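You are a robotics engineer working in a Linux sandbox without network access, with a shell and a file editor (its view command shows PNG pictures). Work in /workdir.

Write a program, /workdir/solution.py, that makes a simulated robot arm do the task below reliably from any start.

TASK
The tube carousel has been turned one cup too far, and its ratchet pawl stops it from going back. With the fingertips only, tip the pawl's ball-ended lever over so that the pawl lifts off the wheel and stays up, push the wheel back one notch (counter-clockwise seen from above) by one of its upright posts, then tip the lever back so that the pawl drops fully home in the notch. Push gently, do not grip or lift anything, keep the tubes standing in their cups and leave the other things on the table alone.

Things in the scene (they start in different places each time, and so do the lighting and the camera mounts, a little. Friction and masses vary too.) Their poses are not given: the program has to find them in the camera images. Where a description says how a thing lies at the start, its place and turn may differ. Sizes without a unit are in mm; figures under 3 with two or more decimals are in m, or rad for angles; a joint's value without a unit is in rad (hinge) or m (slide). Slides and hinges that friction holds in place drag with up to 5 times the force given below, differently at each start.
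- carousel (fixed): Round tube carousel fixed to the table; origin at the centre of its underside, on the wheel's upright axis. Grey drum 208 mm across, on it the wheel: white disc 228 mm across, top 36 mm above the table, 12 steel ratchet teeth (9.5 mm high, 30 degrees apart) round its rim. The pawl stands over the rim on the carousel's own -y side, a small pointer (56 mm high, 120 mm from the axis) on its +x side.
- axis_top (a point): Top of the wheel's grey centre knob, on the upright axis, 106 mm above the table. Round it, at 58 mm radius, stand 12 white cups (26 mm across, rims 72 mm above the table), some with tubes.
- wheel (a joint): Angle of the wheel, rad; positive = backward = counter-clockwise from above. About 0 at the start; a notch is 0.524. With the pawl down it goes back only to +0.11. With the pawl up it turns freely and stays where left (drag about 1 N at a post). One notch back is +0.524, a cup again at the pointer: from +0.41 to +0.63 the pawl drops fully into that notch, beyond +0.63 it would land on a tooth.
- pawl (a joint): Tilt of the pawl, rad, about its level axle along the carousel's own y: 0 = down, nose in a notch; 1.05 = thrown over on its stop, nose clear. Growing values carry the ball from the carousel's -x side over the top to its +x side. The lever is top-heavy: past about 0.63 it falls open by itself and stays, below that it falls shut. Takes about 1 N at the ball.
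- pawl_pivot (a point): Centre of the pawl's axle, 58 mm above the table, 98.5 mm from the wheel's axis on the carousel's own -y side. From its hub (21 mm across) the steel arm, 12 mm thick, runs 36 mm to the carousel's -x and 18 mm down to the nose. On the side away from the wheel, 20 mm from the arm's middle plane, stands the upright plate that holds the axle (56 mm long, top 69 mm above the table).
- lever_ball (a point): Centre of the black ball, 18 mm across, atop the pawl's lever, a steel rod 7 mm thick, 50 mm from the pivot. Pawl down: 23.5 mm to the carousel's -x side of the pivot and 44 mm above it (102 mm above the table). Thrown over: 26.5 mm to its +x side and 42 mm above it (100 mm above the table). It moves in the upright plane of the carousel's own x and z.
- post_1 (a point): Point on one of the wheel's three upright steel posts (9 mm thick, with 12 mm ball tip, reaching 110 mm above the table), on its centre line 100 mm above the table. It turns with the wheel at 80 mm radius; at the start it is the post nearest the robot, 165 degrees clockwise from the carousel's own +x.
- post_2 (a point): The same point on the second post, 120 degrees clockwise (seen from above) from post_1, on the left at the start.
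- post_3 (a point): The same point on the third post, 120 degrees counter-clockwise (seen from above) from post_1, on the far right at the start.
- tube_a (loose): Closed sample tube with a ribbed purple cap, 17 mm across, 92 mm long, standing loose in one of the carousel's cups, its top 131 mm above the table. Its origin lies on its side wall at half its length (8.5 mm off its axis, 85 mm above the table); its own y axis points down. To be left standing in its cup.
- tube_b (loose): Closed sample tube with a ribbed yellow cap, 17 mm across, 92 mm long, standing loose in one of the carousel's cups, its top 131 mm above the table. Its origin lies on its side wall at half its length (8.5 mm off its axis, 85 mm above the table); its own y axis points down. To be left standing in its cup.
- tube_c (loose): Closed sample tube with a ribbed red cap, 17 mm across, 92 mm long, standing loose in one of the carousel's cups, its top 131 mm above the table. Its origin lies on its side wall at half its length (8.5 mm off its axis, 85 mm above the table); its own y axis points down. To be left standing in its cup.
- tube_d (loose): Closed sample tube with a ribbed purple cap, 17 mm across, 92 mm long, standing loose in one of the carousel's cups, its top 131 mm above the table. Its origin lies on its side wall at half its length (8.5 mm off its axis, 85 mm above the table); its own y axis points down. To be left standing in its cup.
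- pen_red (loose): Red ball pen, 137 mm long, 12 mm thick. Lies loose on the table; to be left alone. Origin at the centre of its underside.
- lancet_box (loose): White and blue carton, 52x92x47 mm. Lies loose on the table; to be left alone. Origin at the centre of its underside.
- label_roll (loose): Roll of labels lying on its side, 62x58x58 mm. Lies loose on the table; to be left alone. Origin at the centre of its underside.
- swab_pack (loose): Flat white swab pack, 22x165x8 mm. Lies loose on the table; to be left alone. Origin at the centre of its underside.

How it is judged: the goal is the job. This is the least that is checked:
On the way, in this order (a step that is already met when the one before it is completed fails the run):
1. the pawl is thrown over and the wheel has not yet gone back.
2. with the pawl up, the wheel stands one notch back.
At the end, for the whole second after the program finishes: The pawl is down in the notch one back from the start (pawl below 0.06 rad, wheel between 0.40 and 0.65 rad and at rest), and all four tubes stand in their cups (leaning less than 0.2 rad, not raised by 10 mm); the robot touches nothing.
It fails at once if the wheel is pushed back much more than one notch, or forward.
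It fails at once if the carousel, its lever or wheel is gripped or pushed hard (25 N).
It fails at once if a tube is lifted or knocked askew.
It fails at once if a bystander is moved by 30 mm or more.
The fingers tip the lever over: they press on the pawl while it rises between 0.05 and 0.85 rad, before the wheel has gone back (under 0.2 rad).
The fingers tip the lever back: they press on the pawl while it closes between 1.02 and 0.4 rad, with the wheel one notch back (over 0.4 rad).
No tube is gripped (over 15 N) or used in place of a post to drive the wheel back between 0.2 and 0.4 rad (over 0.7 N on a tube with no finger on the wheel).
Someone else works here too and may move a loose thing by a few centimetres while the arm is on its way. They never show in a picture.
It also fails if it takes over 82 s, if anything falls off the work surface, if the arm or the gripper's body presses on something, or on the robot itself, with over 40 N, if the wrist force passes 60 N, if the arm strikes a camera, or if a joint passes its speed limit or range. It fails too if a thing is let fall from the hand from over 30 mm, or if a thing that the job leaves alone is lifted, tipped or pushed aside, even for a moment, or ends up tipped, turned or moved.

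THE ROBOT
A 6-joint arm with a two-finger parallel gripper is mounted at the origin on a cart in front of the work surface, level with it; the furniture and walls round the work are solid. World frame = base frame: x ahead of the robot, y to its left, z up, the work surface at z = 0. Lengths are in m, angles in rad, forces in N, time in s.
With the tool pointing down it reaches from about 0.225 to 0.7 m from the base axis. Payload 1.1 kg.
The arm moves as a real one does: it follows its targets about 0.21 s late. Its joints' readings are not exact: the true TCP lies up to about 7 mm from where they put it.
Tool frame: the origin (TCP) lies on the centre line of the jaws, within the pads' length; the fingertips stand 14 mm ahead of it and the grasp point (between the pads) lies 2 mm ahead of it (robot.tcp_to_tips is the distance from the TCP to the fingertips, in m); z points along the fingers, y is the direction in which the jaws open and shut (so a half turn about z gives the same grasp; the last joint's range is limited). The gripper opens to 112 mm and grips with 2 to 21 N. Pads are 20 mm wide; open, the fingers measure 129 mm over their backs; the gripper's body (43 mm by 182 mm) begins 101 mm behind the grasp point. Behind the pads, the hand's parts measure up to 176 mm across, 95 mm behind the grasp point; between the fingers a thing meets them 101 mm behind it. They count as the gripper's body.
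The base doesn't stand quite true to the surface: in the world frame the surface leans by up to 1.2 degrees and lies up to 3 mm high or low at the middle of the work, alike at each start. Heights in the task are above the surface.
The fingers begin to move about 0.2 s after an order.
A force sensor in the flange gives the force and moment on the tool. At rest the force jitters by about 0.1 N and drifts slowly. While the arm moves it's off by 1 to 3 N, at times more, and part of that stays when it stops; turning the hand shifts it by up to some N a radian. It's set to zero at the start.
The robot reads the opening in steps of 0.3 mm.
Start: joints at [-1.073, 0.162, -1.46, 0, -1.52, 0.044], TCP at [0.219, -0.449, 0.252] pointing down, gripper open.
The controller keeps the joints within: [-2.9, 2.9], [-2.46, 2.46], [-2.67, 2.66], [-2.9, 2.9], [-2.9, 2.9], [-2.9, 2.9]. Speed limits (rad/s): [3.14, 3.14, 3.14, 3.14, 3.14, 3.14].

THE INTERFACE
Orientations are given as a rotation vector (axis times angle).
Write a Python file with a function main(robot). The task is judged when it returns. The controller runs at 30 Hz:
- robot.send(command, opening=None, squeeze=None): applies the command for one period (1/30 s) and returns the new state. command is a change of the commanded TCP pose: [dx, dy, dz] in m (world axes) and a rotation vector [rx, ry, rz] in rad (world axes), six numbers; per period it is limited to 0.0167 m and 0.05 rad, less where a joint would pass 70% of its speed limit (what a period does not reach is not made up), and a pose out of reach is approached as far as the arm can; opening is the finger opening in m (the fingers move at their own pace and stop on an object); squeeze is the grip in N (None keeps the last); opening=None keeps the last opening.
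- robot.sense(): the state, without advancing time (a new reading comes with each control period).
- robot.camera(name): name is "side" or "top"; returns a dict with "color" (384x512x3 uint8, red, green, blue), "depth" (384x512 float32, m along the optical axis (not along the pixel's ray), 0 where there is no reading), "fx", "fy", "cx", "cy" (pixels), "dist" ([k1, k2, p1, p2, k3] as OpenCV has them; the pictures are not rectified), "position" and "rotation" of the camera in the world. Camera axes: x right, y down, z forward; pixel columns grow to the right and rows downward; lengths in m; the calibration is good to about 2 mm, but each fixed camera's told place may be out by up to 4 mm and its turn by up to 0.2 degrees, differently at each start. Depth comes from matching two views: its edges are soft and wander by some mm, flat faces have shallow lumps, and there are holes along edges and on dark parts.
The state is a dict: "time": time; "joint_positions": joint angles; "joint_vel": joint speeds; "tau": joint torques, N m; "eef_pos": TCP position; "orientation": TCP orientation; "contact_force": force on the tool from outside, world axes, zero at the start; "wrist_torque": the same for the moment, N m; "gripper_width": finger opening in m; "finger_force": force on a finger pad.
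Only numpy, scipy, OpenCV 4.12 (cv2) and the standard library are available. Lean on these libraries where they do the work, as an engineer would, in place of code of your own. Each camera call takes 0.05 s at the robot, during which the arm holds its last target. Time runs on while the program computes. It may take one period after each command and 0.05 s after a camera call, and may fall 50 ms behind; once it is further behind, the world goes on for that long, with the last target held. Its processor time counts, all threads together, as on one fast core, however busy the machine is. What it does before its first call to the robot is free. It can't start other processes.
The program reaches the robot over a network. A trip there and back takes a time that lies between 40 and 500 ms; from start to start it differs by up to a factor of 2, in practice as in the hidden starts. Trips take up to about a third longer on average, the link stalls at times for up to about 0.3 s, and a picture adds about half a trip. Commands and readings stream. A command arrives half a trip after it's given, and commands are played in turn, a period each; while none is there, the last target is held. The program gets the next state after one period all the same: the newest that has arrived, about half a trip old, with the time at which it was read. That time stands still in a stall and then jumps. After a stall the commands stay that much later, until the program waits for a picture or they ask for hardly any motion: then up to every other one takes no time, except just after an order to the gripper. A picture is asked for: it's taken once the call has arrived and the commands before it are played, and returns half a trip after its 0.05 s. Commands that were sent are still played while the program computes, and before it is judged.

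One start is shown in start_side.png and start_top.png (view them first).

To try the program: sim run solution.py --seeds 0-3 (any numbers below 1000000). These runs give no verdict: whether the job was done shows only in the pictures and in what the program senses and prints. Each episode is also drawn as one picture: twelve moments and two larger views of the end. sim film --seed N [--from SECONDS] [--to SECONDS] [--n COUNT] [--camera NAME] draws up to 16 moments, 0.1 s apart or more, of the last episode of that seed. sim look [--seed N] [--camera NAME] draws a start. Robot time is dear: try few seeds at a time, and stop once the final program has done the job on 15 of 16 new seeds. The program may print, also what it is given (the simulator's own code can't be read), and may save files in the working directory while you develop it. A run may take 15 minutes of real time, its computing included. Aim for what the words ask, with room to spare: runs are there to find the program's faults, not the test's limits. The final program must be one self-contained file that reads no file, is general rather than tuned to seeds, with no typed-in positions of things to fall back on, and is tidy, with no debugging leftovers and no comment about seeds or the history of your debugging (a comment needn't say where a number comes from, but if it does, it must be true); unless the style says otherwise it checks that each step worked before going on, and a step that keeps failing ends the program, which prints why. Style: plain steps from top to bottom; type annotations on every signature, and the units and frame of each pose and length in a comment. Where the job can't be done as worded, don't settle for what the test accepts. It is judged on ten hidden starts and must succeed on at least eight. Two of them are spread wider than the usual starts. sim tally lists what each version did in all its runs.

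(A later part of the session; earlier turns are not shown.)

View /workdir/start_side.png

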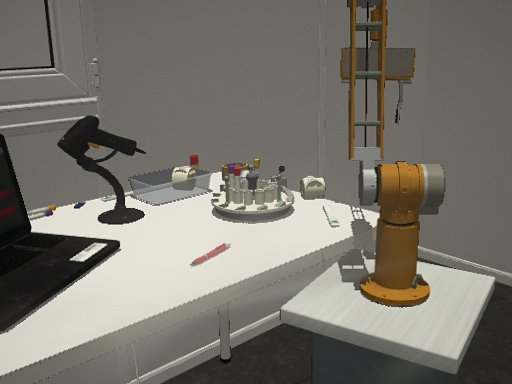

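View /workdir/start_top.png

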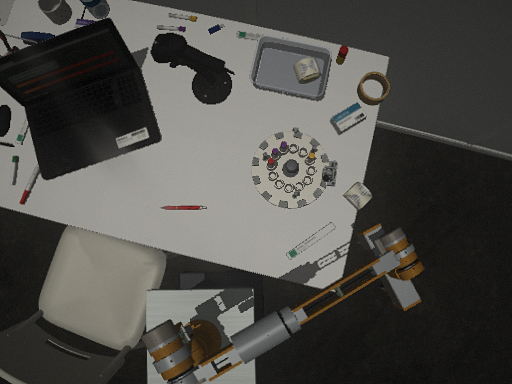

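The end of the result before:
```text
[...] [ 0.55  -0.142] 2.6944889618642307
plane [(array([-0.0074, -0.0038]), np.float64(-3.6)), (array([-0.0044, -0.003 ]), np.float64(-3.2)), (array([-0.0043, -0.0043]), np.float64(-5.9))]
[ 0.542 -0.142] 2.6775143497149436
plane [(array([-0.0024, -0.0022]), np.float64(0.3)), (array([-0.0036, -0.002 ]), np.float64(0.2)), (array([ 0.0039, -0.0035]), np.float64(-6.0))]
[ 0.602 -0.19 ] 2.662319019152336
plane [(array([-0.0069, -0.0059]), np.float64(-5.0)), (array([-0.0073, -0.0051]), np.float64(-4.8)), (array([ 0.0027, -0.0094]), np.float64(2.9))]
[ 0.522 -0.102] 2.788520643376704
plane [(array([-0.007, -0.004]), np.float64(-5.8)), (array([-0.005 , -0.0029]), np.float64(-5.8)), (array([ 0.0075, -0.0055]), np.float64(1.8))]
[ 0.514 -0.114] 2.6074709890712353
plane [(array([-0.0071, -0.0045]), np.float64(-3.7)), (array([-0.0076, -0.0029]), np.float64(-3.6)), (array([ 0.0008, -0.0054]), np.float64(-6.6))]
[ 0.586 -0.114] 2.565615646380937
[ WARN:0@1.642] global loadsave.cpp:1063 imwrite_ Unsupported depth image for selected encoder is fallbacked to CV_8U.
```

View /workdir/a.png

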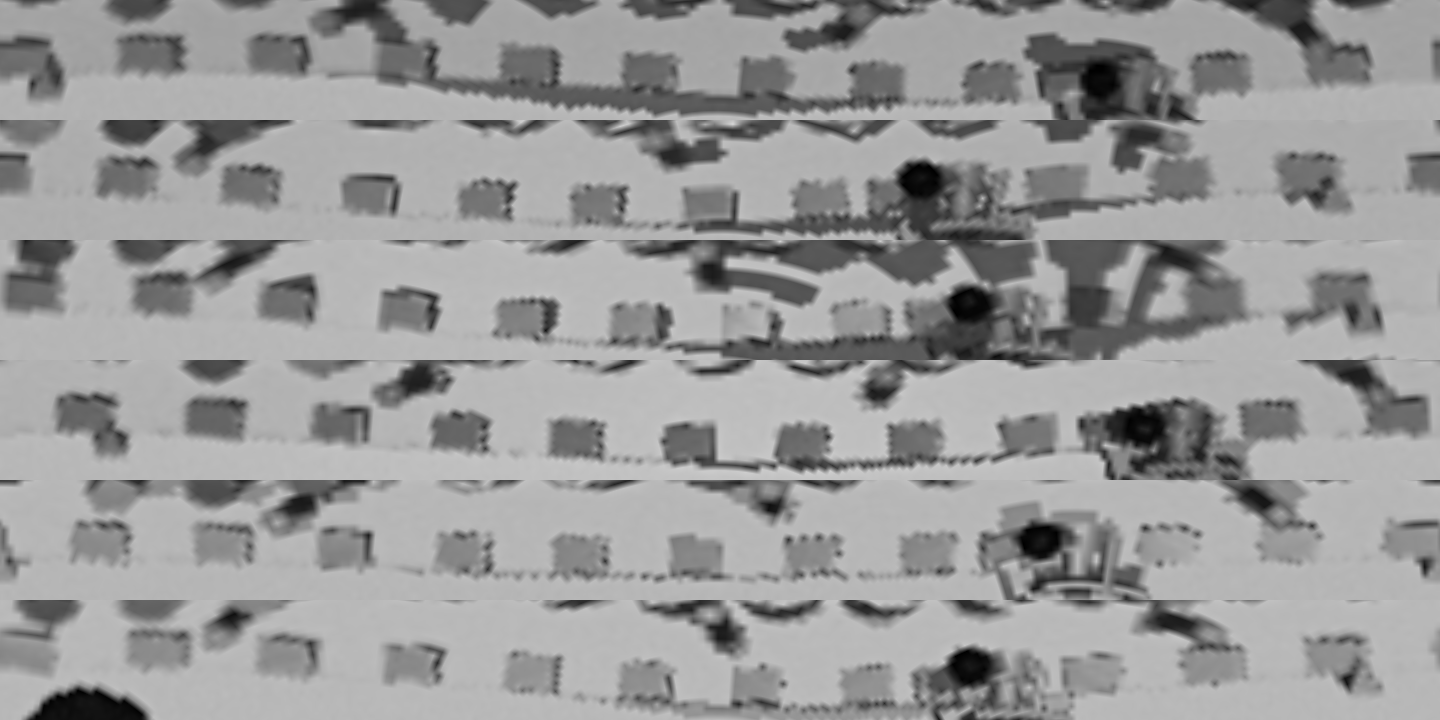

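```bash
cd /workdir; cat > vision.py <<'E'
"""Turn the tube carousel back one notch: lift its pawl, push the wheel by a post, drop the pawl.

Units are m, rad, s and N throughout. Frames:
  world     the robot's base frame (x ahead, y left, z up).
  carousel  origin on the table under the wheel's axis, z up, the pawl on its -y side.
  tool      origin at the TCP, z along the fingers, y along the jaws' travel.
A "height" is measured from the table's surface.
"""
from dataclasses import dataclass
from typing import Any, Callable

import cv2
import numpy as np
from scipy.ndimage import map_coordinates
from scipy.optimize import least_squares, minimize
from scipy.spatial.transform import Rotation

Array = np.ndarray

# The carousel: lengths in m, angles in rad, carousel frame.
NOTCH = np.pi / 6
TOOTH_RADIUS, TOOTH_HEIGHT = 0.104, 0.041   # middle of a tooth's sloping top
TOOTH_SIZE = np.array([0.018, 0.024])       # radial, along the rim
TOOTH_BEARING = 0.0                         # of a tooth's middle with the wheel at 0
PIVOT = np.array([0.0, -0.0985, 0.058])
LEVER_LENGTH, LEVER_LEAN = 0.050, -0.490    # lean from upright towards +x with the pawl down
BALL_RADIUS = 0.009
PAWL_OPEN = 1.05
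POST_RADIUS, POST_TIP_RADIUS = 0.080, 0.006
POST_BEARING = np.radians(-165)             # post_1 with the wheel at 0
CUP_RADIUS, CAP_HEIGHT = 0.058, 0.128


class StepFailed(Exception):
    """A step did not work and the job cannot go on."""


def wrap(angle: Any, period: float = 2 * np.pi) -> Any:
    """The angle (rad) brought to within half a period of zero."""
    return (angle + period / 2) % period - period / 2


def heading(angle: Any) -> Array:
    """Level unit vectors (..., 3) at the given bearings (rad)."""
    return np.stack([np.cos(angle), np.sin(angle), np.zeros_like(angle)], axis=-1)


class Picture:
    """One camera shot with its calibration."""

    def __init__(self, shot: dict[str, Any]) -> None:
        self.color = shot["color"].astype(np.float32)
        self.grey = self.color.mean(axis=2)
        self.depth = shot["depth"]                       # m along the optical axis
        self.position = np.asarray(shot["position"])     # m, world
        self.rotation = Rotation.from_rotvec(shot["rotation"]).as_matrix()  # camera to world
        self.matrix = np.array([[shot["fx"], 0, shot["cx"]], [0, shot["fy"], shot["cy"]], [0, 0, 1]])
        self.distortion = np.asarray(shot["dist"], float)

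    def project(self, points: Array) -> Array:
        """Pixels (..., 2) of points (..., 3; m, world)."""
        local = (points.reshape(-1, 3) - self.position) @ self.rotation
        pixels, _ = cv2.projectPoints(local, np.zeros(3), np.zeros(3), self.matrix, self.distortion)
        return pixels.reshape(*points.shape[:-1], 2)

    def sample(self, image: Array, points: Array) -> Array:
        """Values of a one-channel image where the points (..., 3; m, world) appear."""
        pixels = self.project(points)
        return map_coordinates(image, [pixels[..., 1], pixels[..., 0]], order=1, mode="nearest")

    def cloud(self) -> Array:
        """The points (n, 3; m, world) that have a depth reading."""
        rows, columns = np.nonzero(self.depth)
        pixels = np.column_stack([columns, rows]).astype(float)
        rays = cv2.undistortPoints(pixels[:, None], self.matrix, self.distortion)[:, 0]
        local = np.column_stack([rays, np.ones(len(rays))]) * self.depth[rows, columns, None]
        return local @ self.rotation.T + self.position


@dataclass
class Carousel:
    """The carousel's pose as the top camera sees it."""

    origin: Array   # m, world
    yaw: float      # rad, bearing of its x axis in the world

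    def to_world(self, points: Array) -> Array:
        """Points (..., 3; m) from the carousel frame into the world."""
        return self.origin + points @ Rotation.from_euler("z", self.yaw).as_matrix().T


def ball_centre(pawl: Any) -> Array:
    """Centre of the lever's ball (m, carousel frame) at the given pawl angles (rad)."""
    lean = LEVER_LEAN + pawl
    return PIVOT + LEVER_LENGTH * np.stack([np.sin(lean), np.zeros_like(lean), np.cos(lean)], axis=-1)


def find_drum(top: Picture) -> Array:
    """The carousel's origin (m, world) to about a centimetre, from its shape in the depth image."""
    points = top.cloud()
    reach = np.hypot(points[:, 0], points[:, 1])
    points = points[(points[:, 0] > 0) & (reach > 0.2) & (reach < 0.87)]
    low = points[np.abs(points[:, 2]) < 0.025][::10]
    table = least_squares(lambda p: low[:, :2] @ p[:2] + p[2] - low[:, 2], np.zeros(3),
                          loss="cauchy", f_scale=0.003).x

    cell, corner = 0.004, np.array([0.0, -0.88])   # m, world: the height map's grid
    heights = np.full((220, 440), np.nan)
    i, j = ((points[:, :2] - corner) / cell).astype(int).T
    heights[i, j] = points[:, 2] - points[:, :2] @ table[:2] - table[2]

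    radius = np.hypot(*np.mgrid[-36:37, -36:37]) * cell
    rings = [(0.0, 0.014, 0.080, 0.120),       # knob: inner and outer radius, least and most height (m)
             (0.085, 0.108, 0.025, 0.055),     # rim of the wheel
             (0.122, 0.140, -0.015, 0.015)]    # table round it
    match = np.zeros_like(heights)
    for inner, outer, least, most in rings:
        ring = (radius >= inner) & (radius < outer)
        inside = (heights > least) & (heights < most)
        match += cv2.filter2D(inside.astype(float), -1, ring / ring.sum()) / len(rings)
    if match.max() < 0.65:
        raise StepFailed(f"no carousel in the depth image (best match {match.max():.2f})")
    centre = corner + (np.array(np.unravel_index(match.argmax(), match.shape)) + 0.5) * cell
    return np.append(centre, centre @ table[:2] + table[2])


def tooth_contrast(top: Picture, origin: Array, phase: float) -> float:
    """How well (0 to 1) teeth round `origin` (m, world), one at bearing `phase` (rad), fit the picture."""
    spread = np.linspace(-0.3, 0.3, 3)
    edge = np.array([(0.5, s) for s in spread] * 2 + [(s, 0.5) for s in spread] * 2)
    outward = np.repeat([(1, 0), (-1, 0), (0, 1), (0, -1)], 3, axis=0)
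    edge = np.where(outward < 0, -edge, edge) * TOOTH_SIZE
    pairs = np.stack([edge - 0.002 * outward, edge + 0.002 * outward])   # just on and just off a tooth
    bearings = phase + NOTCH * np.arange(12)
    points = (origin + [0, 0, TOOTH_HEIGHT]
              + (TOOTH_RADIUS + pairs[..., 0, None, None]) * heading(bearings)
              + pairs[..., 1, None, None] * heading(bearings + np.pi / 2))
    on, off = top.sample(top.grey, points)
    return float(np.tanh(8 * (off - on) / (off + on + 1)).mean())


def fit_teeth(top: Picture, rough: Array) -> tuple[Array, float]:
    """The carousel's origin (m, world) and the world bearing of one tooth (rad), from a rough origin."""
    cell, half = 0.002, 72   # m, cells: a plan view at the height of the teeth
    grid = np.stack([*np.mgrid[-half:half + 1, -half:half + 1] * cell,
                     np.full((2 * half + 1,) * 2, TOOTH_HEIGHT)], axis=-1)
    plan = top.sample(top.grey, rough + grid)
    plan = np.clip(plan / np.percentile(plan, 75), 0.7, 1.0).astype(np.float32)

    x, y = np.mgrid[-60:61, -60:61] * cell
    radial = np.abs(np.hypot(x, y) - TOOTH_RADIUS) / TOOTH_SIZE[0]
    band = radial < 0.75
    candidates = []
    for phase in np.linspace(0, NOTCH, 15, endpoint=False):
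        along = np.abs(wrap(np.arctan2(y, x) - phase, NOTCH)) * TOOTH_RADIUS / TOOTH_SIZE[1]
        tooth = (radial < 0.5) & (along < 0.5)
        template = band * (tooth[band].mean() - tooth)
        _, score, _, (j, i) = cv2.minMaxLoc(cv2.matchTemplate(plan, template.astype(np.float32), cv2.TM_CCORR))
        candidates.append((score, (i + 60 - half) * cell, (j + 60 - half) * cell, phase))
    start = np.array(max(candidates)[1:])

    fit = minimize(lambda p: -tooth_contrast(top, rough + [p[0], p[1], 0], p[2]), start, method="Nelder-Mead",
                   options={"initial_simplex": start + np.vstack([np.zeros(3), np.diag([0.002, 0.002, 0.02])]),
                            "xatol": 2e-4, "fatol": 1e-3})
    print('   teeth',fit.fun,fit.nfev,np.round(fit.x-start,4))
    if -fit.fun < 0.2:
        raise StepFailed(f"the ratchet teeth were not found (contrast {-fit.fun:.2f})")
    return rough + [fit.x[0], fit.x[1], 0], float(fit.x[2])


def ball_contrast(picture: Picture, centres: Array) -> Array:
    """How well (0 to 1) a black ball at each of the centres (n, 3; m, world) fits the picture."""
    circle = heading(np.linspace(0, 2 * np.pi, 12, endpoint=False)) @ picture.rotation.T * BALL_RADIUS
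    blackness = np.clip((65 - picture.grey) / 45, 0, 1)
    inside = picture.sample(blackness, centres[:, None] + np.vstack([0.35 * circle, 0.8 * circle]))
    outside = picture.sample(blackness, centres[:, None] + 1.3 * circle)
    return inside.mean(axis=1) - 0.5 * outside.mean(axis=1)
E
cat > p2.py <<'E'
from vision import *
import pickle,glob,time
tiles=[];avg=[]
for f in sorted(glob.glob('data/cap*')):
    d=pickle.load(open(f,'rb'))
    for s in d['top'][:2]:
        t=time.process_time()
        top=Picture(s); r=find_drum(top); o,ph=fit_teeth(top,r)
        yaws=np.radians(np.arange(-180,180,.25)); b=ball_centre(0.)
        C=o+Rotation.from_euler('z',yaws).apply(b)
        sc=ball_contrast(top,C); yaw=yaws[sc.argmax()]
        dr=np.linspace(-.004,.004,17); best=C[sc.argmax()]; u=(best-o)*[1,1,0];u/=np.linalg.norm(u)
        s2=ball_contrast(top,best+dr[:,None]*u)
        print(np.round(o,4),np.round(o-r,4),'yaw',np.degrees(yaw).round(2),'sc',sc.max().round(2),sc[abs(yaws-yaw)>.2].max().round(2),'dr',dr[s2.argmax()].round(4),'ph',np.degrees(wrap(ph-yaw,NOTCH)).round(2),round(time.process_time()-t,2))
    car=Carousel(o,yaw)
    x,y=np.mgrid[140:-140:-.5,140:-140:-.5]*1e-3
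    P=car.to_world(np.stack([x,y,x*0+.041],-1))
    im=np.stack([top.sample(top.color[...,k],P) for k in(2,1,0)],-1).astype(np.uint8).copy()
    for k in range(12):
        a=ph-yaw+k*NOTCH
        q=np.array([(TOOTH_RADIUS+i*TOOTH_SIZE[0]/2)*heading(a)+j*TOOTH_SIZE[1]/2*heading(a+np.pi/2) for i,j in[(1,1),(1,-1),(-1,-1),(-1,1)]])
        cv2.polylines(im,[np.round((.14-q[:,1::-1])*2000).astype(np.int32)],True,(0,255,0))
    tiles.append(im)
cv2.imwrite('a.png',np.vstack([np.hstack(tiles[:3]),np.hstack(tiles[3:6])]))
E
python3 p2.py
```

View /workdir/a.png

```text
   teeth -0.7404382824897766 48 [-0.0016  0.0006  0.0122]
[ 0.5444 -0.1474 -0.004 ] [-0.0056 -0.0054  0.    ] yaw 15.25 sc 0.86 0.09 dr 0.0005 ph -6.55 0.36
   teeth -0.7386194467544556 54 [-0.0017  0.0006  0.0122]
[ 0.5443 -0.1474 -0.0039] [-0.0057 -0.0014  0.    ] yaw 15.25 sc 0.86 0.09 dr 0.0005 ph -6.55 0.42
   teeth -0.6578530073165894 54 [-0.0012 -0.001   0.0027]
[ 0.5328 -0.141  -0.0036] [-0.0092  0.001   0.    ] yaw -26.25 sc 0.81 0.11 dr -0.0025 ph -5.59 0.3
   teeth -0.6576489210128784 49 [-0.0013 -0.001   0.0034]
[ 0.5327 -0.141  -0.0032] [-0.0093 -0.003   0.    ] yaw -26.25 sc 0.81 0.11 dr -0.0025 ph -5.55 0.36
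   teeth -0.6418927311897278 74 [-0.0012 -0.0019 -0.0001]
[ 5.928e-01 -1.919e-01  3.000e-04] [-0.0092 -0.0019  0.    ] yaw -17.0 sc 0.81 0.11 dr -0.002 ph -5.0 0.38
   teeth -0.631830632686615 65 [-0.0011 -0.0018  0.0002]
[ 5.929e-01 -1.918e-01  1.000e-04] [-0.0091 -0.0018  0.    ] yaw -17.0 sc 0.81 0.11 dr -0.0025 ph -4.99 0.37
   teeth -0.8885571360588074 57 [-0.0004 -0.0003  0.0174]
[ 0.5136 -0.1043 -0.0052] [-0.0084 -0.0023  0.    ] yaw 28.75 sc 0.75 0.07 dr -0.0015 ph -7.75 0.37
   teeth -0.8888821005821228 57 [-0.0004 -0.0003  0.0172]
[ 0.5136 -0.1043 -0.0052] [-0.0084 -0.0023  0.    ] yaw 28.5 sc 0.74 0.07 dr -0.0015 ph -7.51 0.37
   teeth -0.6049172878265381 57 [ 0.0009  0.0007 -0.0001]
[ 0.5089 -0.1133 -0.0061] [-0.0051  0.0007  0.    ] yaw 0.75 sc 0.91 0.11 dr -0.0005 ph -6.76 0.33
   teeth -0.6067313551902771 57 [ 0.0009  0.0006 -0.0003]
[ 0.5089 -0.1134 -0.006 ] [-0.0051  0.0006  0.    ] yaw 0.75 sc 0.9 0.12 dr -0.0005 ph -6.76 0.37
   teeth -0.6031634211540222 54 [ 0.0001 -0.0004 -0.0045]
[ 0.5761 -0.1184 -0.0042] [-0.0099 -0.0044  0.    ] yaw -16.0 sc 0.85 0.17 dr -0.002 ph -6.26 0.33
   teeth -0.6159060001373291 51 [ 0.0001 -0.0004 -0.0044]
[ 0.5761 -0.1184 -0.0043] [-0.0059 -0.0044  0.    ] yaw -16.0 sc 0.86 0.17 dr -0.002 ph -6.25 0.38
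```

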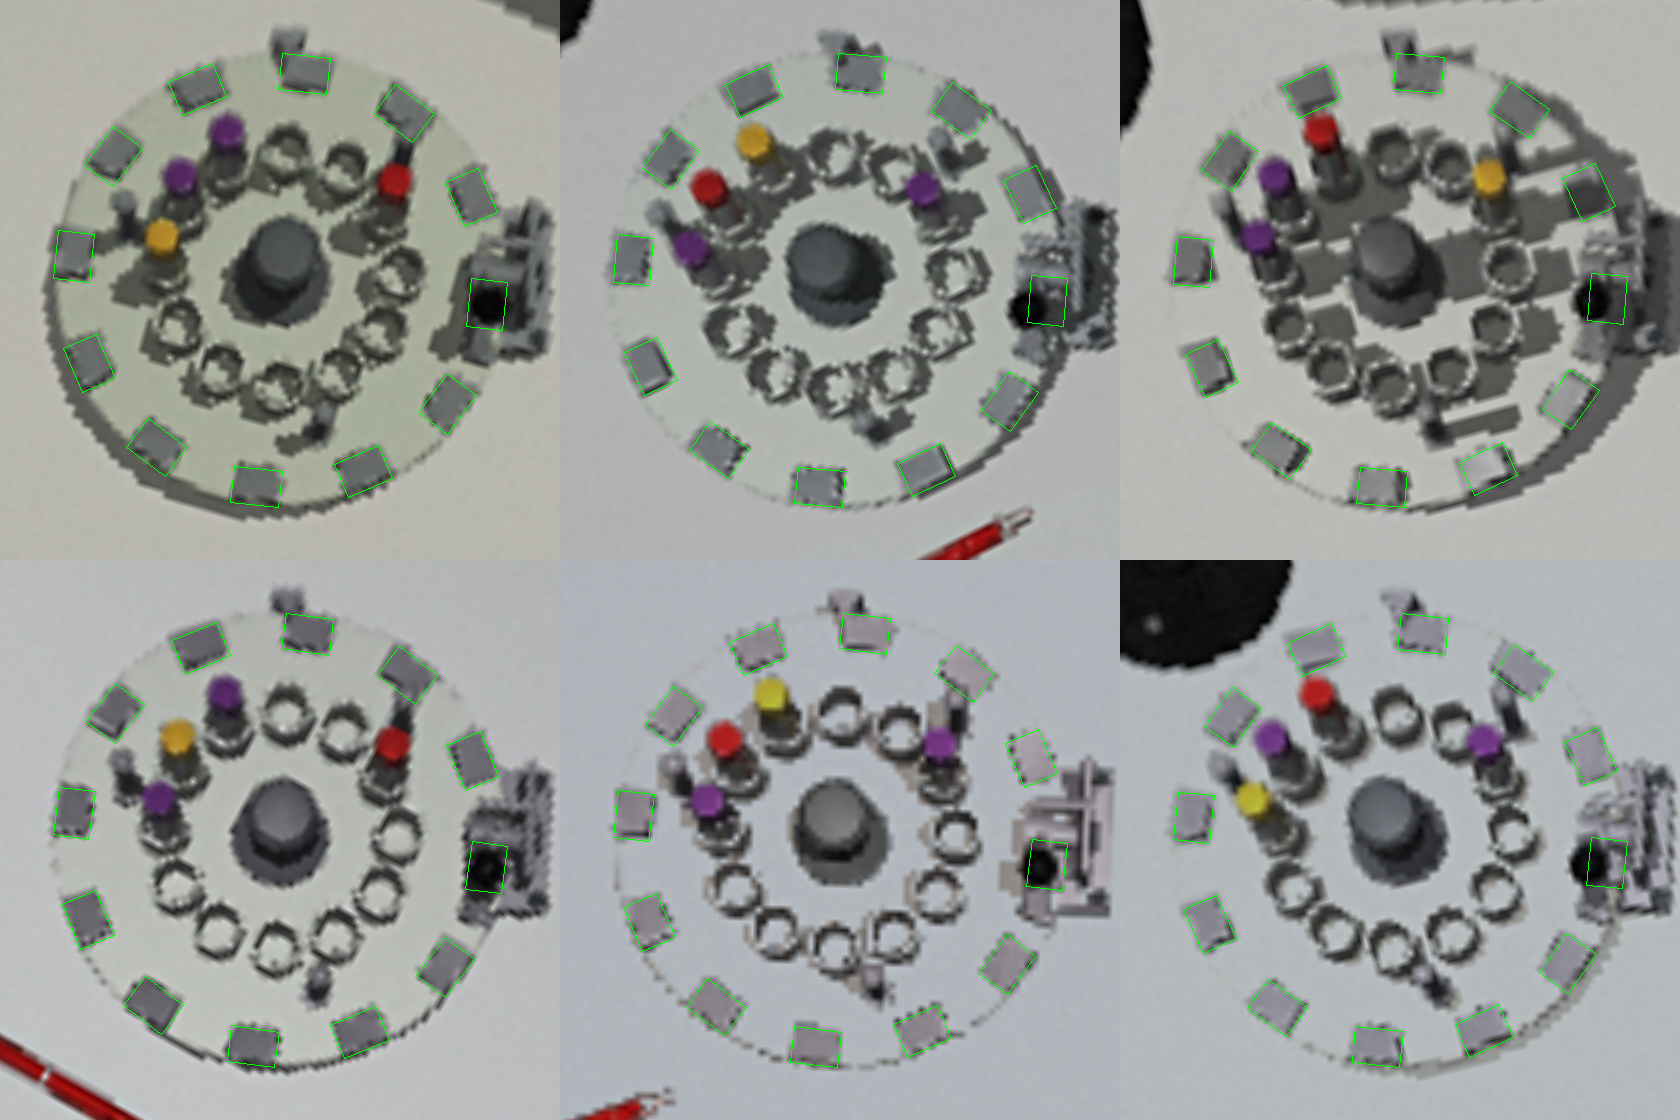

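```bash
cd /workdir; cat > exp1_tail.py <<'E'

import pickle, os
class Arm:
    def __init__(self, robot):
        self.robot=robot; self.state=robot.sense(); self.log=[]
        self.p=np.array(self.state['eef_pos']); self.r=Rotation.from_rotvec(self.state['orientation'])
    def step(self,p,r):
        self.state=self.robot.send(np.r_[p-self.p,(r*self.r.inv()).as_rotvec()],opening=0.0,squeeze=5)
        self.p,self.r=p,r; self.log.append((p,r.as_rotvec(),self.state))
    def move(self,p,r,v=.25):
        p0,r0=self.p,self.r; w=(r*r0.inv()).as_rotvec()
        n=int(30*1.5*max(np.linalg.norm(p-p0)/v,np.linalg.norm(w)/1.0))+5
        for s in np.arange(1,n+1)/n:
            s=s*s*(3-2*s); self.step(p0+s*(p-p0),Rotation.from_rotvec(s*w)*r0)
        for i in range(25): self.step(self.p,self.r)
        print(round(self.state['time'],2),'err',np.round((self.state['eef_pos']-self.p)*1e3,1),np.round((Rotation.from_rotvec(self.state['orientation'])*self.r.inv()).as_rotvec(),4),np.round(self.state['joint_positions'],2),np.round(self.state['contact_force'],1))
def down(yaw): return Rotation.from_euler('xz',[np.pi,yaw])
def main(robot):
    shots=[]
    def snap():
        shots.append(dict(top=robot.camera('top'),side=robot.camera('side'),state=robot.sense()))
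    snap(); top=Picture(shots[0]['top']); o,ph=fit_teeth(top,find_drum(top))
    arm=Arm(robot)
    b=np.arctan2(o[1],o[0])
    p=o-0.17*heading(b)+[0,0,.11]
    arm.move(p+[0,0,.1],down(b)); arm.move(p,down(b)); snap()
    for y in (0,-np.pi/2):
        arm.move(p,Rotation.from_rotvec(-.6*heading(b+np.pi/2))*down(b+y)); snap()
    p=o+[-.03,-.1,.17]
    arm.move(arm.p+[0,0,.1],down(b)); arm.move(p,down(b)); snap()
    arm.move(p,Rotation.from_rotvec(-.6*heading(b+np.pi/2))*down(b)); snap()
    arm.move(np.array([.3,0,.3]),down(0),.2)
    arm.move(np.array([.15,.3,.3]),down(.7),.2);snap()
    arm.move(np.array([.15,.3,.3]),down(.7+1.57),.2);snap()
    pickle.dump((shots,arm.log),open('data/exp1.pkl','wb'))
E
cat vision.py exp1_tail.py > exp1.py; sim run exp1.py --seeds 0
cat > v3.py <<'E'
from vision import *
import pickle
shots,log=pickle.load(open('data/exp1.pkl','rb'))
rows=[]
for n in('top','side'):
    t=[]
    for s in shots[1:]:
        p=Picture(s[n]); R=Rotation.from_rotvec(s['state']['orientation']); tip=s['state']['eef_pos']+R.apply([0,0,.014])
        uv=p.project(tip); u,v=np.round(uv).astype(int)
        im=cv2.copyMakeBorder(s[n]['color'][...,::-1],200,200,200,200,0)[200+v-70:200+v+30,200+u-50:200+u+50]
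        im=cv2.resize(im,None,fx=4,fy=4,interpolation=cv2.INTER_CUBIC)
        cv2.circle(im,tuple(np.round((uv-[u-50,v-70]+.5)*4).astype(int)),2,(0,255,0),-1); t.append(im)
    t.append(t[0]*0)
    rows+= [np.hstack(t[:4]),np.hstack(t[4:])]
cv2.imwrite('a.png',np.vstack(rows))
E
python3 v3.py; ls pics
```

View /workdir/a.png

```text
seed 0: ran (32.88 s, 0.15 s of it while the program computed)
  peaks (forces smoothed over 0.04 s; joint_speed as a share of its limit): {'wrist_N': 0.88, 'joint_speed': 0.33}
  printed:
       teeth -0.6578530073165894 54 [-0.0012 -0.001   0.0027]
    3.72 err [ 1.2 -3.8  2.6] [-0.0047 -0.0079 -0.0004] [-0.21 -0.14 -1.86 -0.   -1.41  0.05] [-8.8 -2.  -0.4]
    5.32 err [ 1.9 -2.5  3.1] [-0.005  -0.0091  0.0032] [-0.2  -0.06 -2.03 -0.   -1.16  0.05] [-8.7 -2.2 -0.1]
    7.63 err [ 1.9 -2.2  3. ] [-0.006  -0.0083  0.0018] [-0.16 -0.53 -2.51 -0.11 -0.55  0.17] [-6.2 -2.4 -4.9]
    11.38 err [ 1.8 -2.5  2.9] [-0.0087  0.0049 -0.0031] [-0.15 -0.52 -2.5  -0.13 -0.57  1.76] [ 4.8 -3.6  3.1]
    15.28 err [ 1.8 -2.5  3. ] [-0.0049 -0.0088  0.0034] [-0.2  -0.14 -1.86 -0.   -1.41  0.05] [-8.3 -2.3 -0.7]
    17.48 err [ 1.6 -2.7  3.1] [-0.0048 -0.0084  0.0026] [-0.41  0.34 -1.44 -0.   -1.36 -0.15] [-8.6 -1.8 -0.4]
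    19.8 err [ 1.9 -2.6  3. ] [-0.0061 -0.0084  0.0011] [-0.48 -0.04 -1.98  0.21 -0.62 -0.36] [-6.2 -1.9 -4.7]
    23.76 err [ 1.8 -2.6  3. ] [-0.0025 -0.0099  0.0025] [ 0.07 -0.37 -1.83 -0.   -1.67  0.06] [-10.1  -4.1  -0.5]
    27.26 err [ 1.9 -2.6  3. ] [ 0.0044 -0.009   0.0027] [ 1.17 -0.28 -1.76 -0.01 -1.65  0.47] [-11.9 -11.   -0.6]
    31.04 err [ 1.9 -2.6  3. ] [0.0091 0.0043 0.0031] [ 1.16 -0.28 -1.76  0.01 -1.65 -1.11] [ -1.2 -20.3  -0.2]
seed 0 drawn, picture: /workdir/pics/film_7_0.png
1 run
film_7_0.png
```

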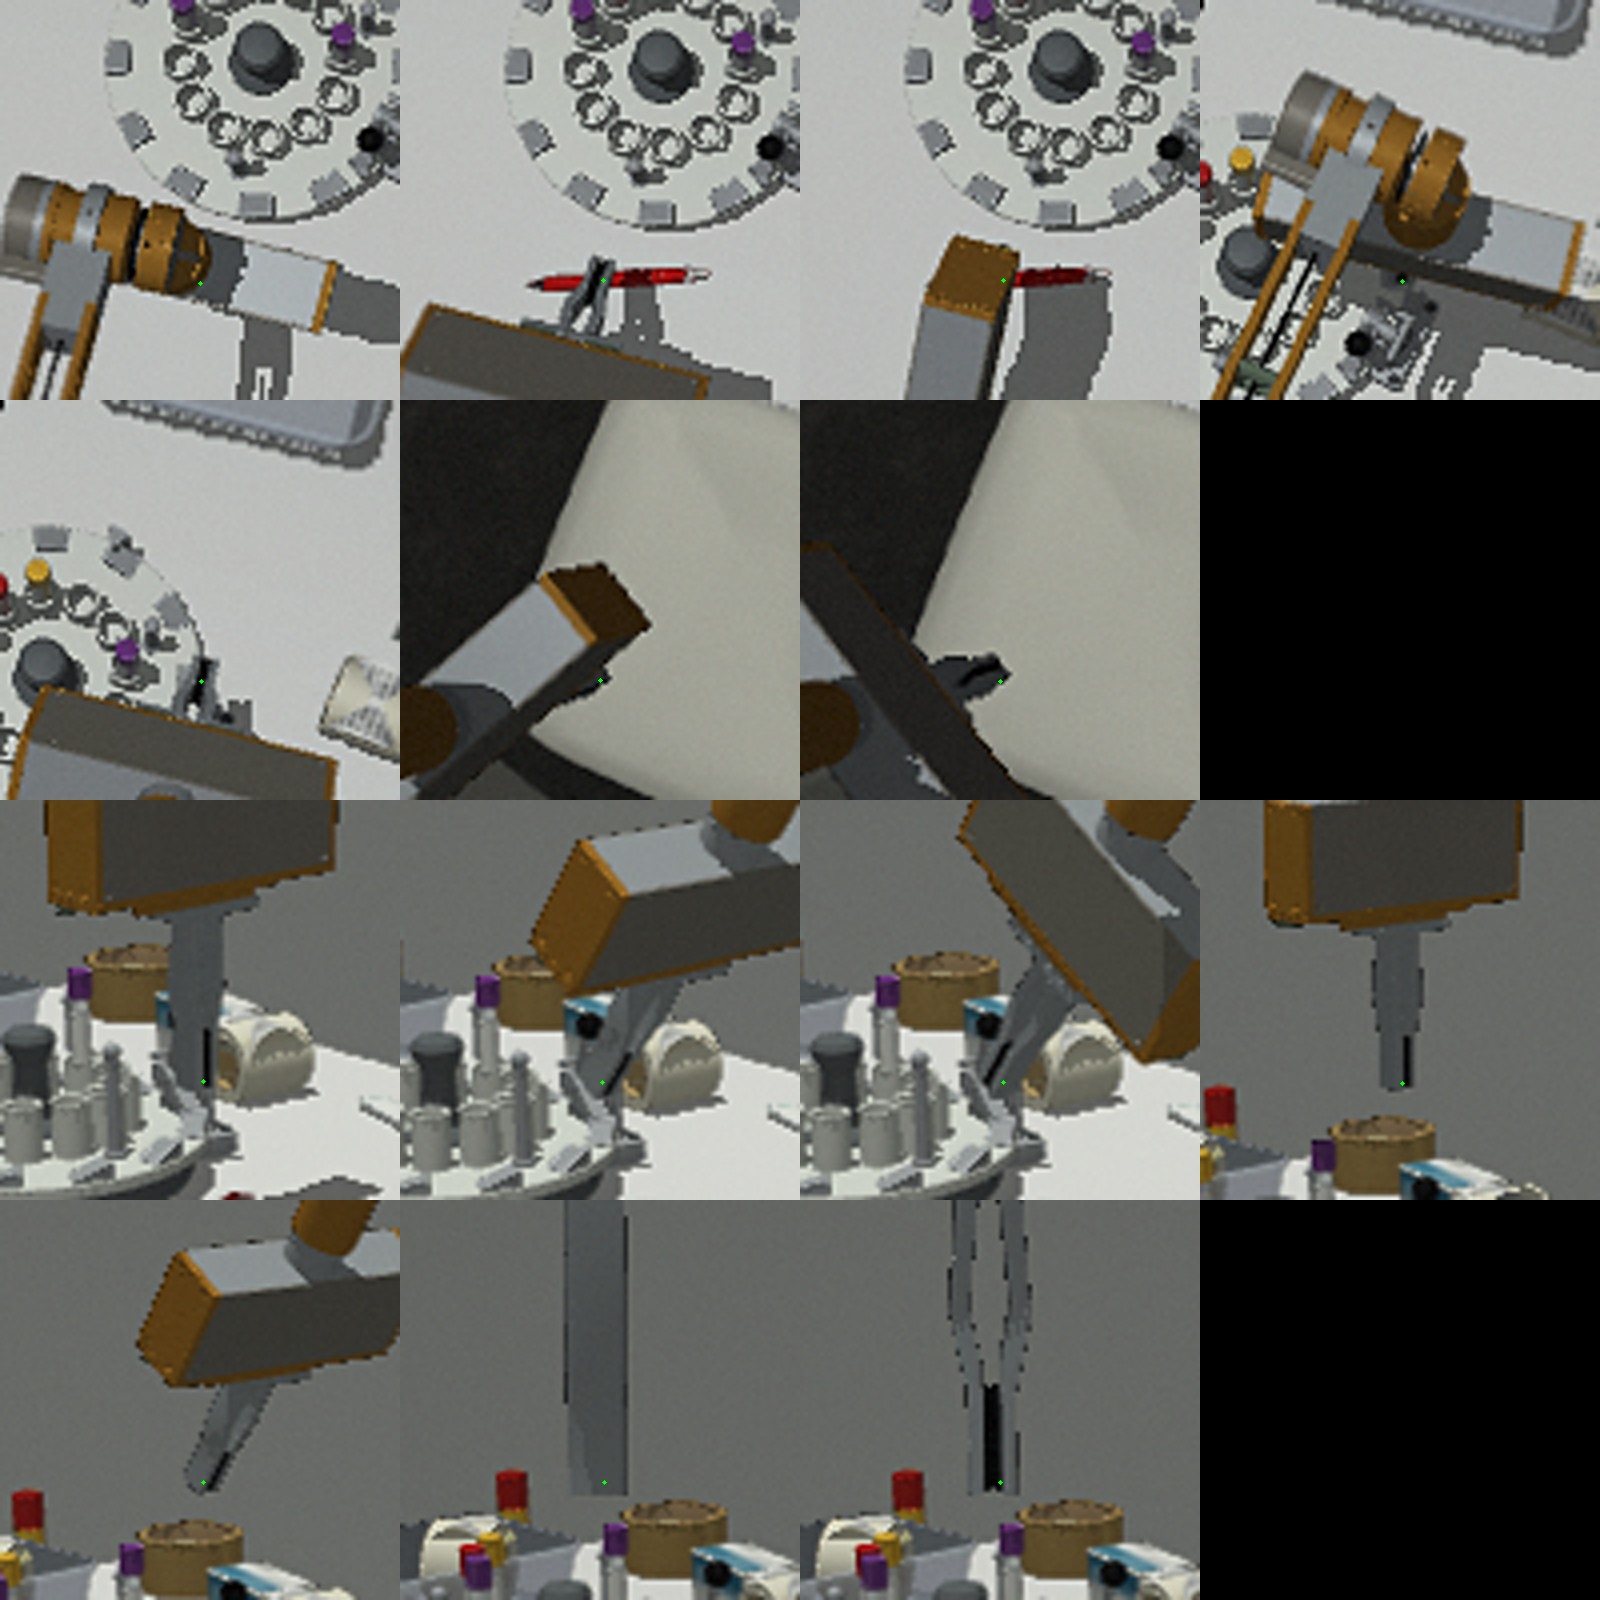

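```bash
cd /workdir; cat > k.py <<'E'
import pickle,numpy as np
from scipy.spatial.transform import Rotation as R
from scipy.optimize import least_squares
shots,log=pickle.load(open('data/exp1.pkl','rb'))
Q=np.array([l[2]['joint_positions'] for l in log]);P=np.array([l[2]['eef_pos'] for l in log]);Z=R.from_rotvec([l[2]['orientation'] for l in log]).apply([0,0,1])
# linear fit in the arm plane
q1,q2,q3=Q[:,0],Q[:,1],Q[:,2]
er=np.c_[np.cos(q1),np.sin(q1),0*q1];et=np.c_[-np.sin(q1),np.cos(q1),0*q1];ez=np.tile([0,0,1.],(len(q1),1))
def d(a): return er*np.sin(a)[:,None]+ez*np.cos(a)[:,None]
for sg in(1,-1):
    A=np.stack([ez,er,et,d(q2),d(q2+np.pi/2),d(q2+sg*q3),d(q2+sg*q3+np.pi/2),Z],-1).reshape(-1,8)
    x,res,*_=np.linalg.lstsq(A,P.ravel(),rcond=None);print(sg,x.round(4),np.abs(A@x-P.ravel()).max())
C=np.array([l[0] for l in log]);T=np.array([l[2]['time'] for l in log]);F=np.array([l[2]['contact_force'] for l in log])
for i in range(100,175,3): print(i,T[i].round(2),(C[i]*1e3).round(1),((P[i]-C[i])*1e3).round(1),F[i].round(1),np.abs(log[i][2]['joint_vel']).max().round(3))
print([round(l[2]['gripper_width'],4) for l in log[:100:5]],log[200][2]['finger_force'])
E
python3 k.py
```

View /workdir/pics/film_7_0.png

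```text
1 [ 0.1281  0.1073 -0.0216  0.0669  0.5908  0.2218  0.2692  0.208 ] 0.06299852180239951
-1 [ 0.1932 -0.003  -0.0218  0.3782  0.0049  0.4356 -0.0042  0.2974] 0.0064917118732164825
100 3.82 [368.4 -97.5 201.8] [ 1.1 -3.9  7.3] [-8.1 -2.  -0.3] 0.021
103 3.92 [368.4 -97.5 189.6] [ 1.3 -3.5 19.5] [-8.6 -2.1 -0.7] 0.011
106 4.02 [368.4 -97.5 172.5] [ 2.5 -3.3 36.1] [-9.  -1.5  0.6] 0.091
109 4.12 [368.4 -97.5 153.2] [ 2.9 -3.1 49.4] [-7.9 -3.   0.6] 0.215
112 4.22 [368.4 -97.5 134.3] [ 2.7 -2.9 56.1] [-7.9 -3.1  1.2] 0.333
115 4.32 [368.4 -97.5 118.5] [ 2.7 -2.8 55.8] [-8.4 -1.9  0.1] 0.412
118 4.42 [368.4 -97.5 108.6] [ 2.6 -2.7 47.9] [-9.8 -1.4  0.2] 0.435
121 4.52 [368.4 -97.5 106.4] [ 2.4 -2.6 32.5] [-8.3 -2.  -0.9] 0.398
124 4.62 [368.4 -97.5 106.4] [ 2.1 -2.5 18.1] [-8.6 -2.5 -0.5] 0.293
127 4.72 [368.4 -97.5 106.4] [ 1.8 -2.5  9.2] [-8.6 -2.4 -0.1] 0.151
130 4.82 [368.4 -97.5 106.4] [ 1.9 -2.5  5.4] [-8.5 -2.1 -0.5] 0.065
133 4.92 [368.4 -97.5 106.4] [ 2.1 -2.5  4.1] [-8.2 -1.9  0. ] 0.024
136 5.02 [368.4 -97.5 106.4] [ 2.1 -2.5  3.6] [-8.6 -2.2 -0.2] 0.008
139 5.12 [368.4 -97.5 106.4] [ 2.1 -2.5  3.3] [-8.8 -2.1 -0.1] 0.004
142 5.22 [368.4 -97.5 106.4] [ 2.  -2.5  3.2] [-8.6 -2.3  0.1] 0.002
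145 5.32 [368.4 -97.5 106.4] [ 1.9 -2.5  3.1] [-8.7 -2.2 -0.1] 0.001
148 5.83 [368.4 -97.5 106.4] [ 1.9 -2.5  3. ] [-8.6 -2.1 -0.2] 0.001
151 5.93 [368.4 -97.5 106.4] [ 1.9 -2.5  2.9] [-8.4 -1.8  0. ] 0.012
154 6.03 [368.4 -97.5 106.4] [ 1.8 -2.5  2. ] [-8.3 -1.9 -0.1] 0.109
157 6.13 [368.4 -97.5 106.4] [ 1.7 -2.7  1.7] [-8.7 -2.2 -0.4] 0.293
160 6.23 [368.4 -97.5 106.4] [ 1.6 -2.8  1.9] [-8.8 -2.6 -0.4] 0.473
163 6.33 [368.4 -97.5 106.4] [ 1.6 -2.9  2. ] [-8.8 -2.5 -0.3] 0.628
166 6.43 [368.4 -97.5 106.4] [ 1.5 -2.9  2. ] [-8.7 -2.2 -1.9] 0.739
169 6.53 [368.4 -97.5 106.4] [ 1.4 -3.   2. ] [-8.8 -3.1 -2.1] 0.801
172 6.63 [368.4 -97.5 106.4] [ 1.2 -3.   2. ] [-7.9 -2.1 -2.9] 0.805
[0.1115, 0.1115, 0.108, 0.0873, 0.065, 0.0427, 0.0204, 0.0016, 0.0005, 0.0005, 0.0005, 0.0005, 0.0005, 0.0005, 0.0005, 0.0005, 0.0005, 0.0005, 0.0005, 0.0005] 0.0
```

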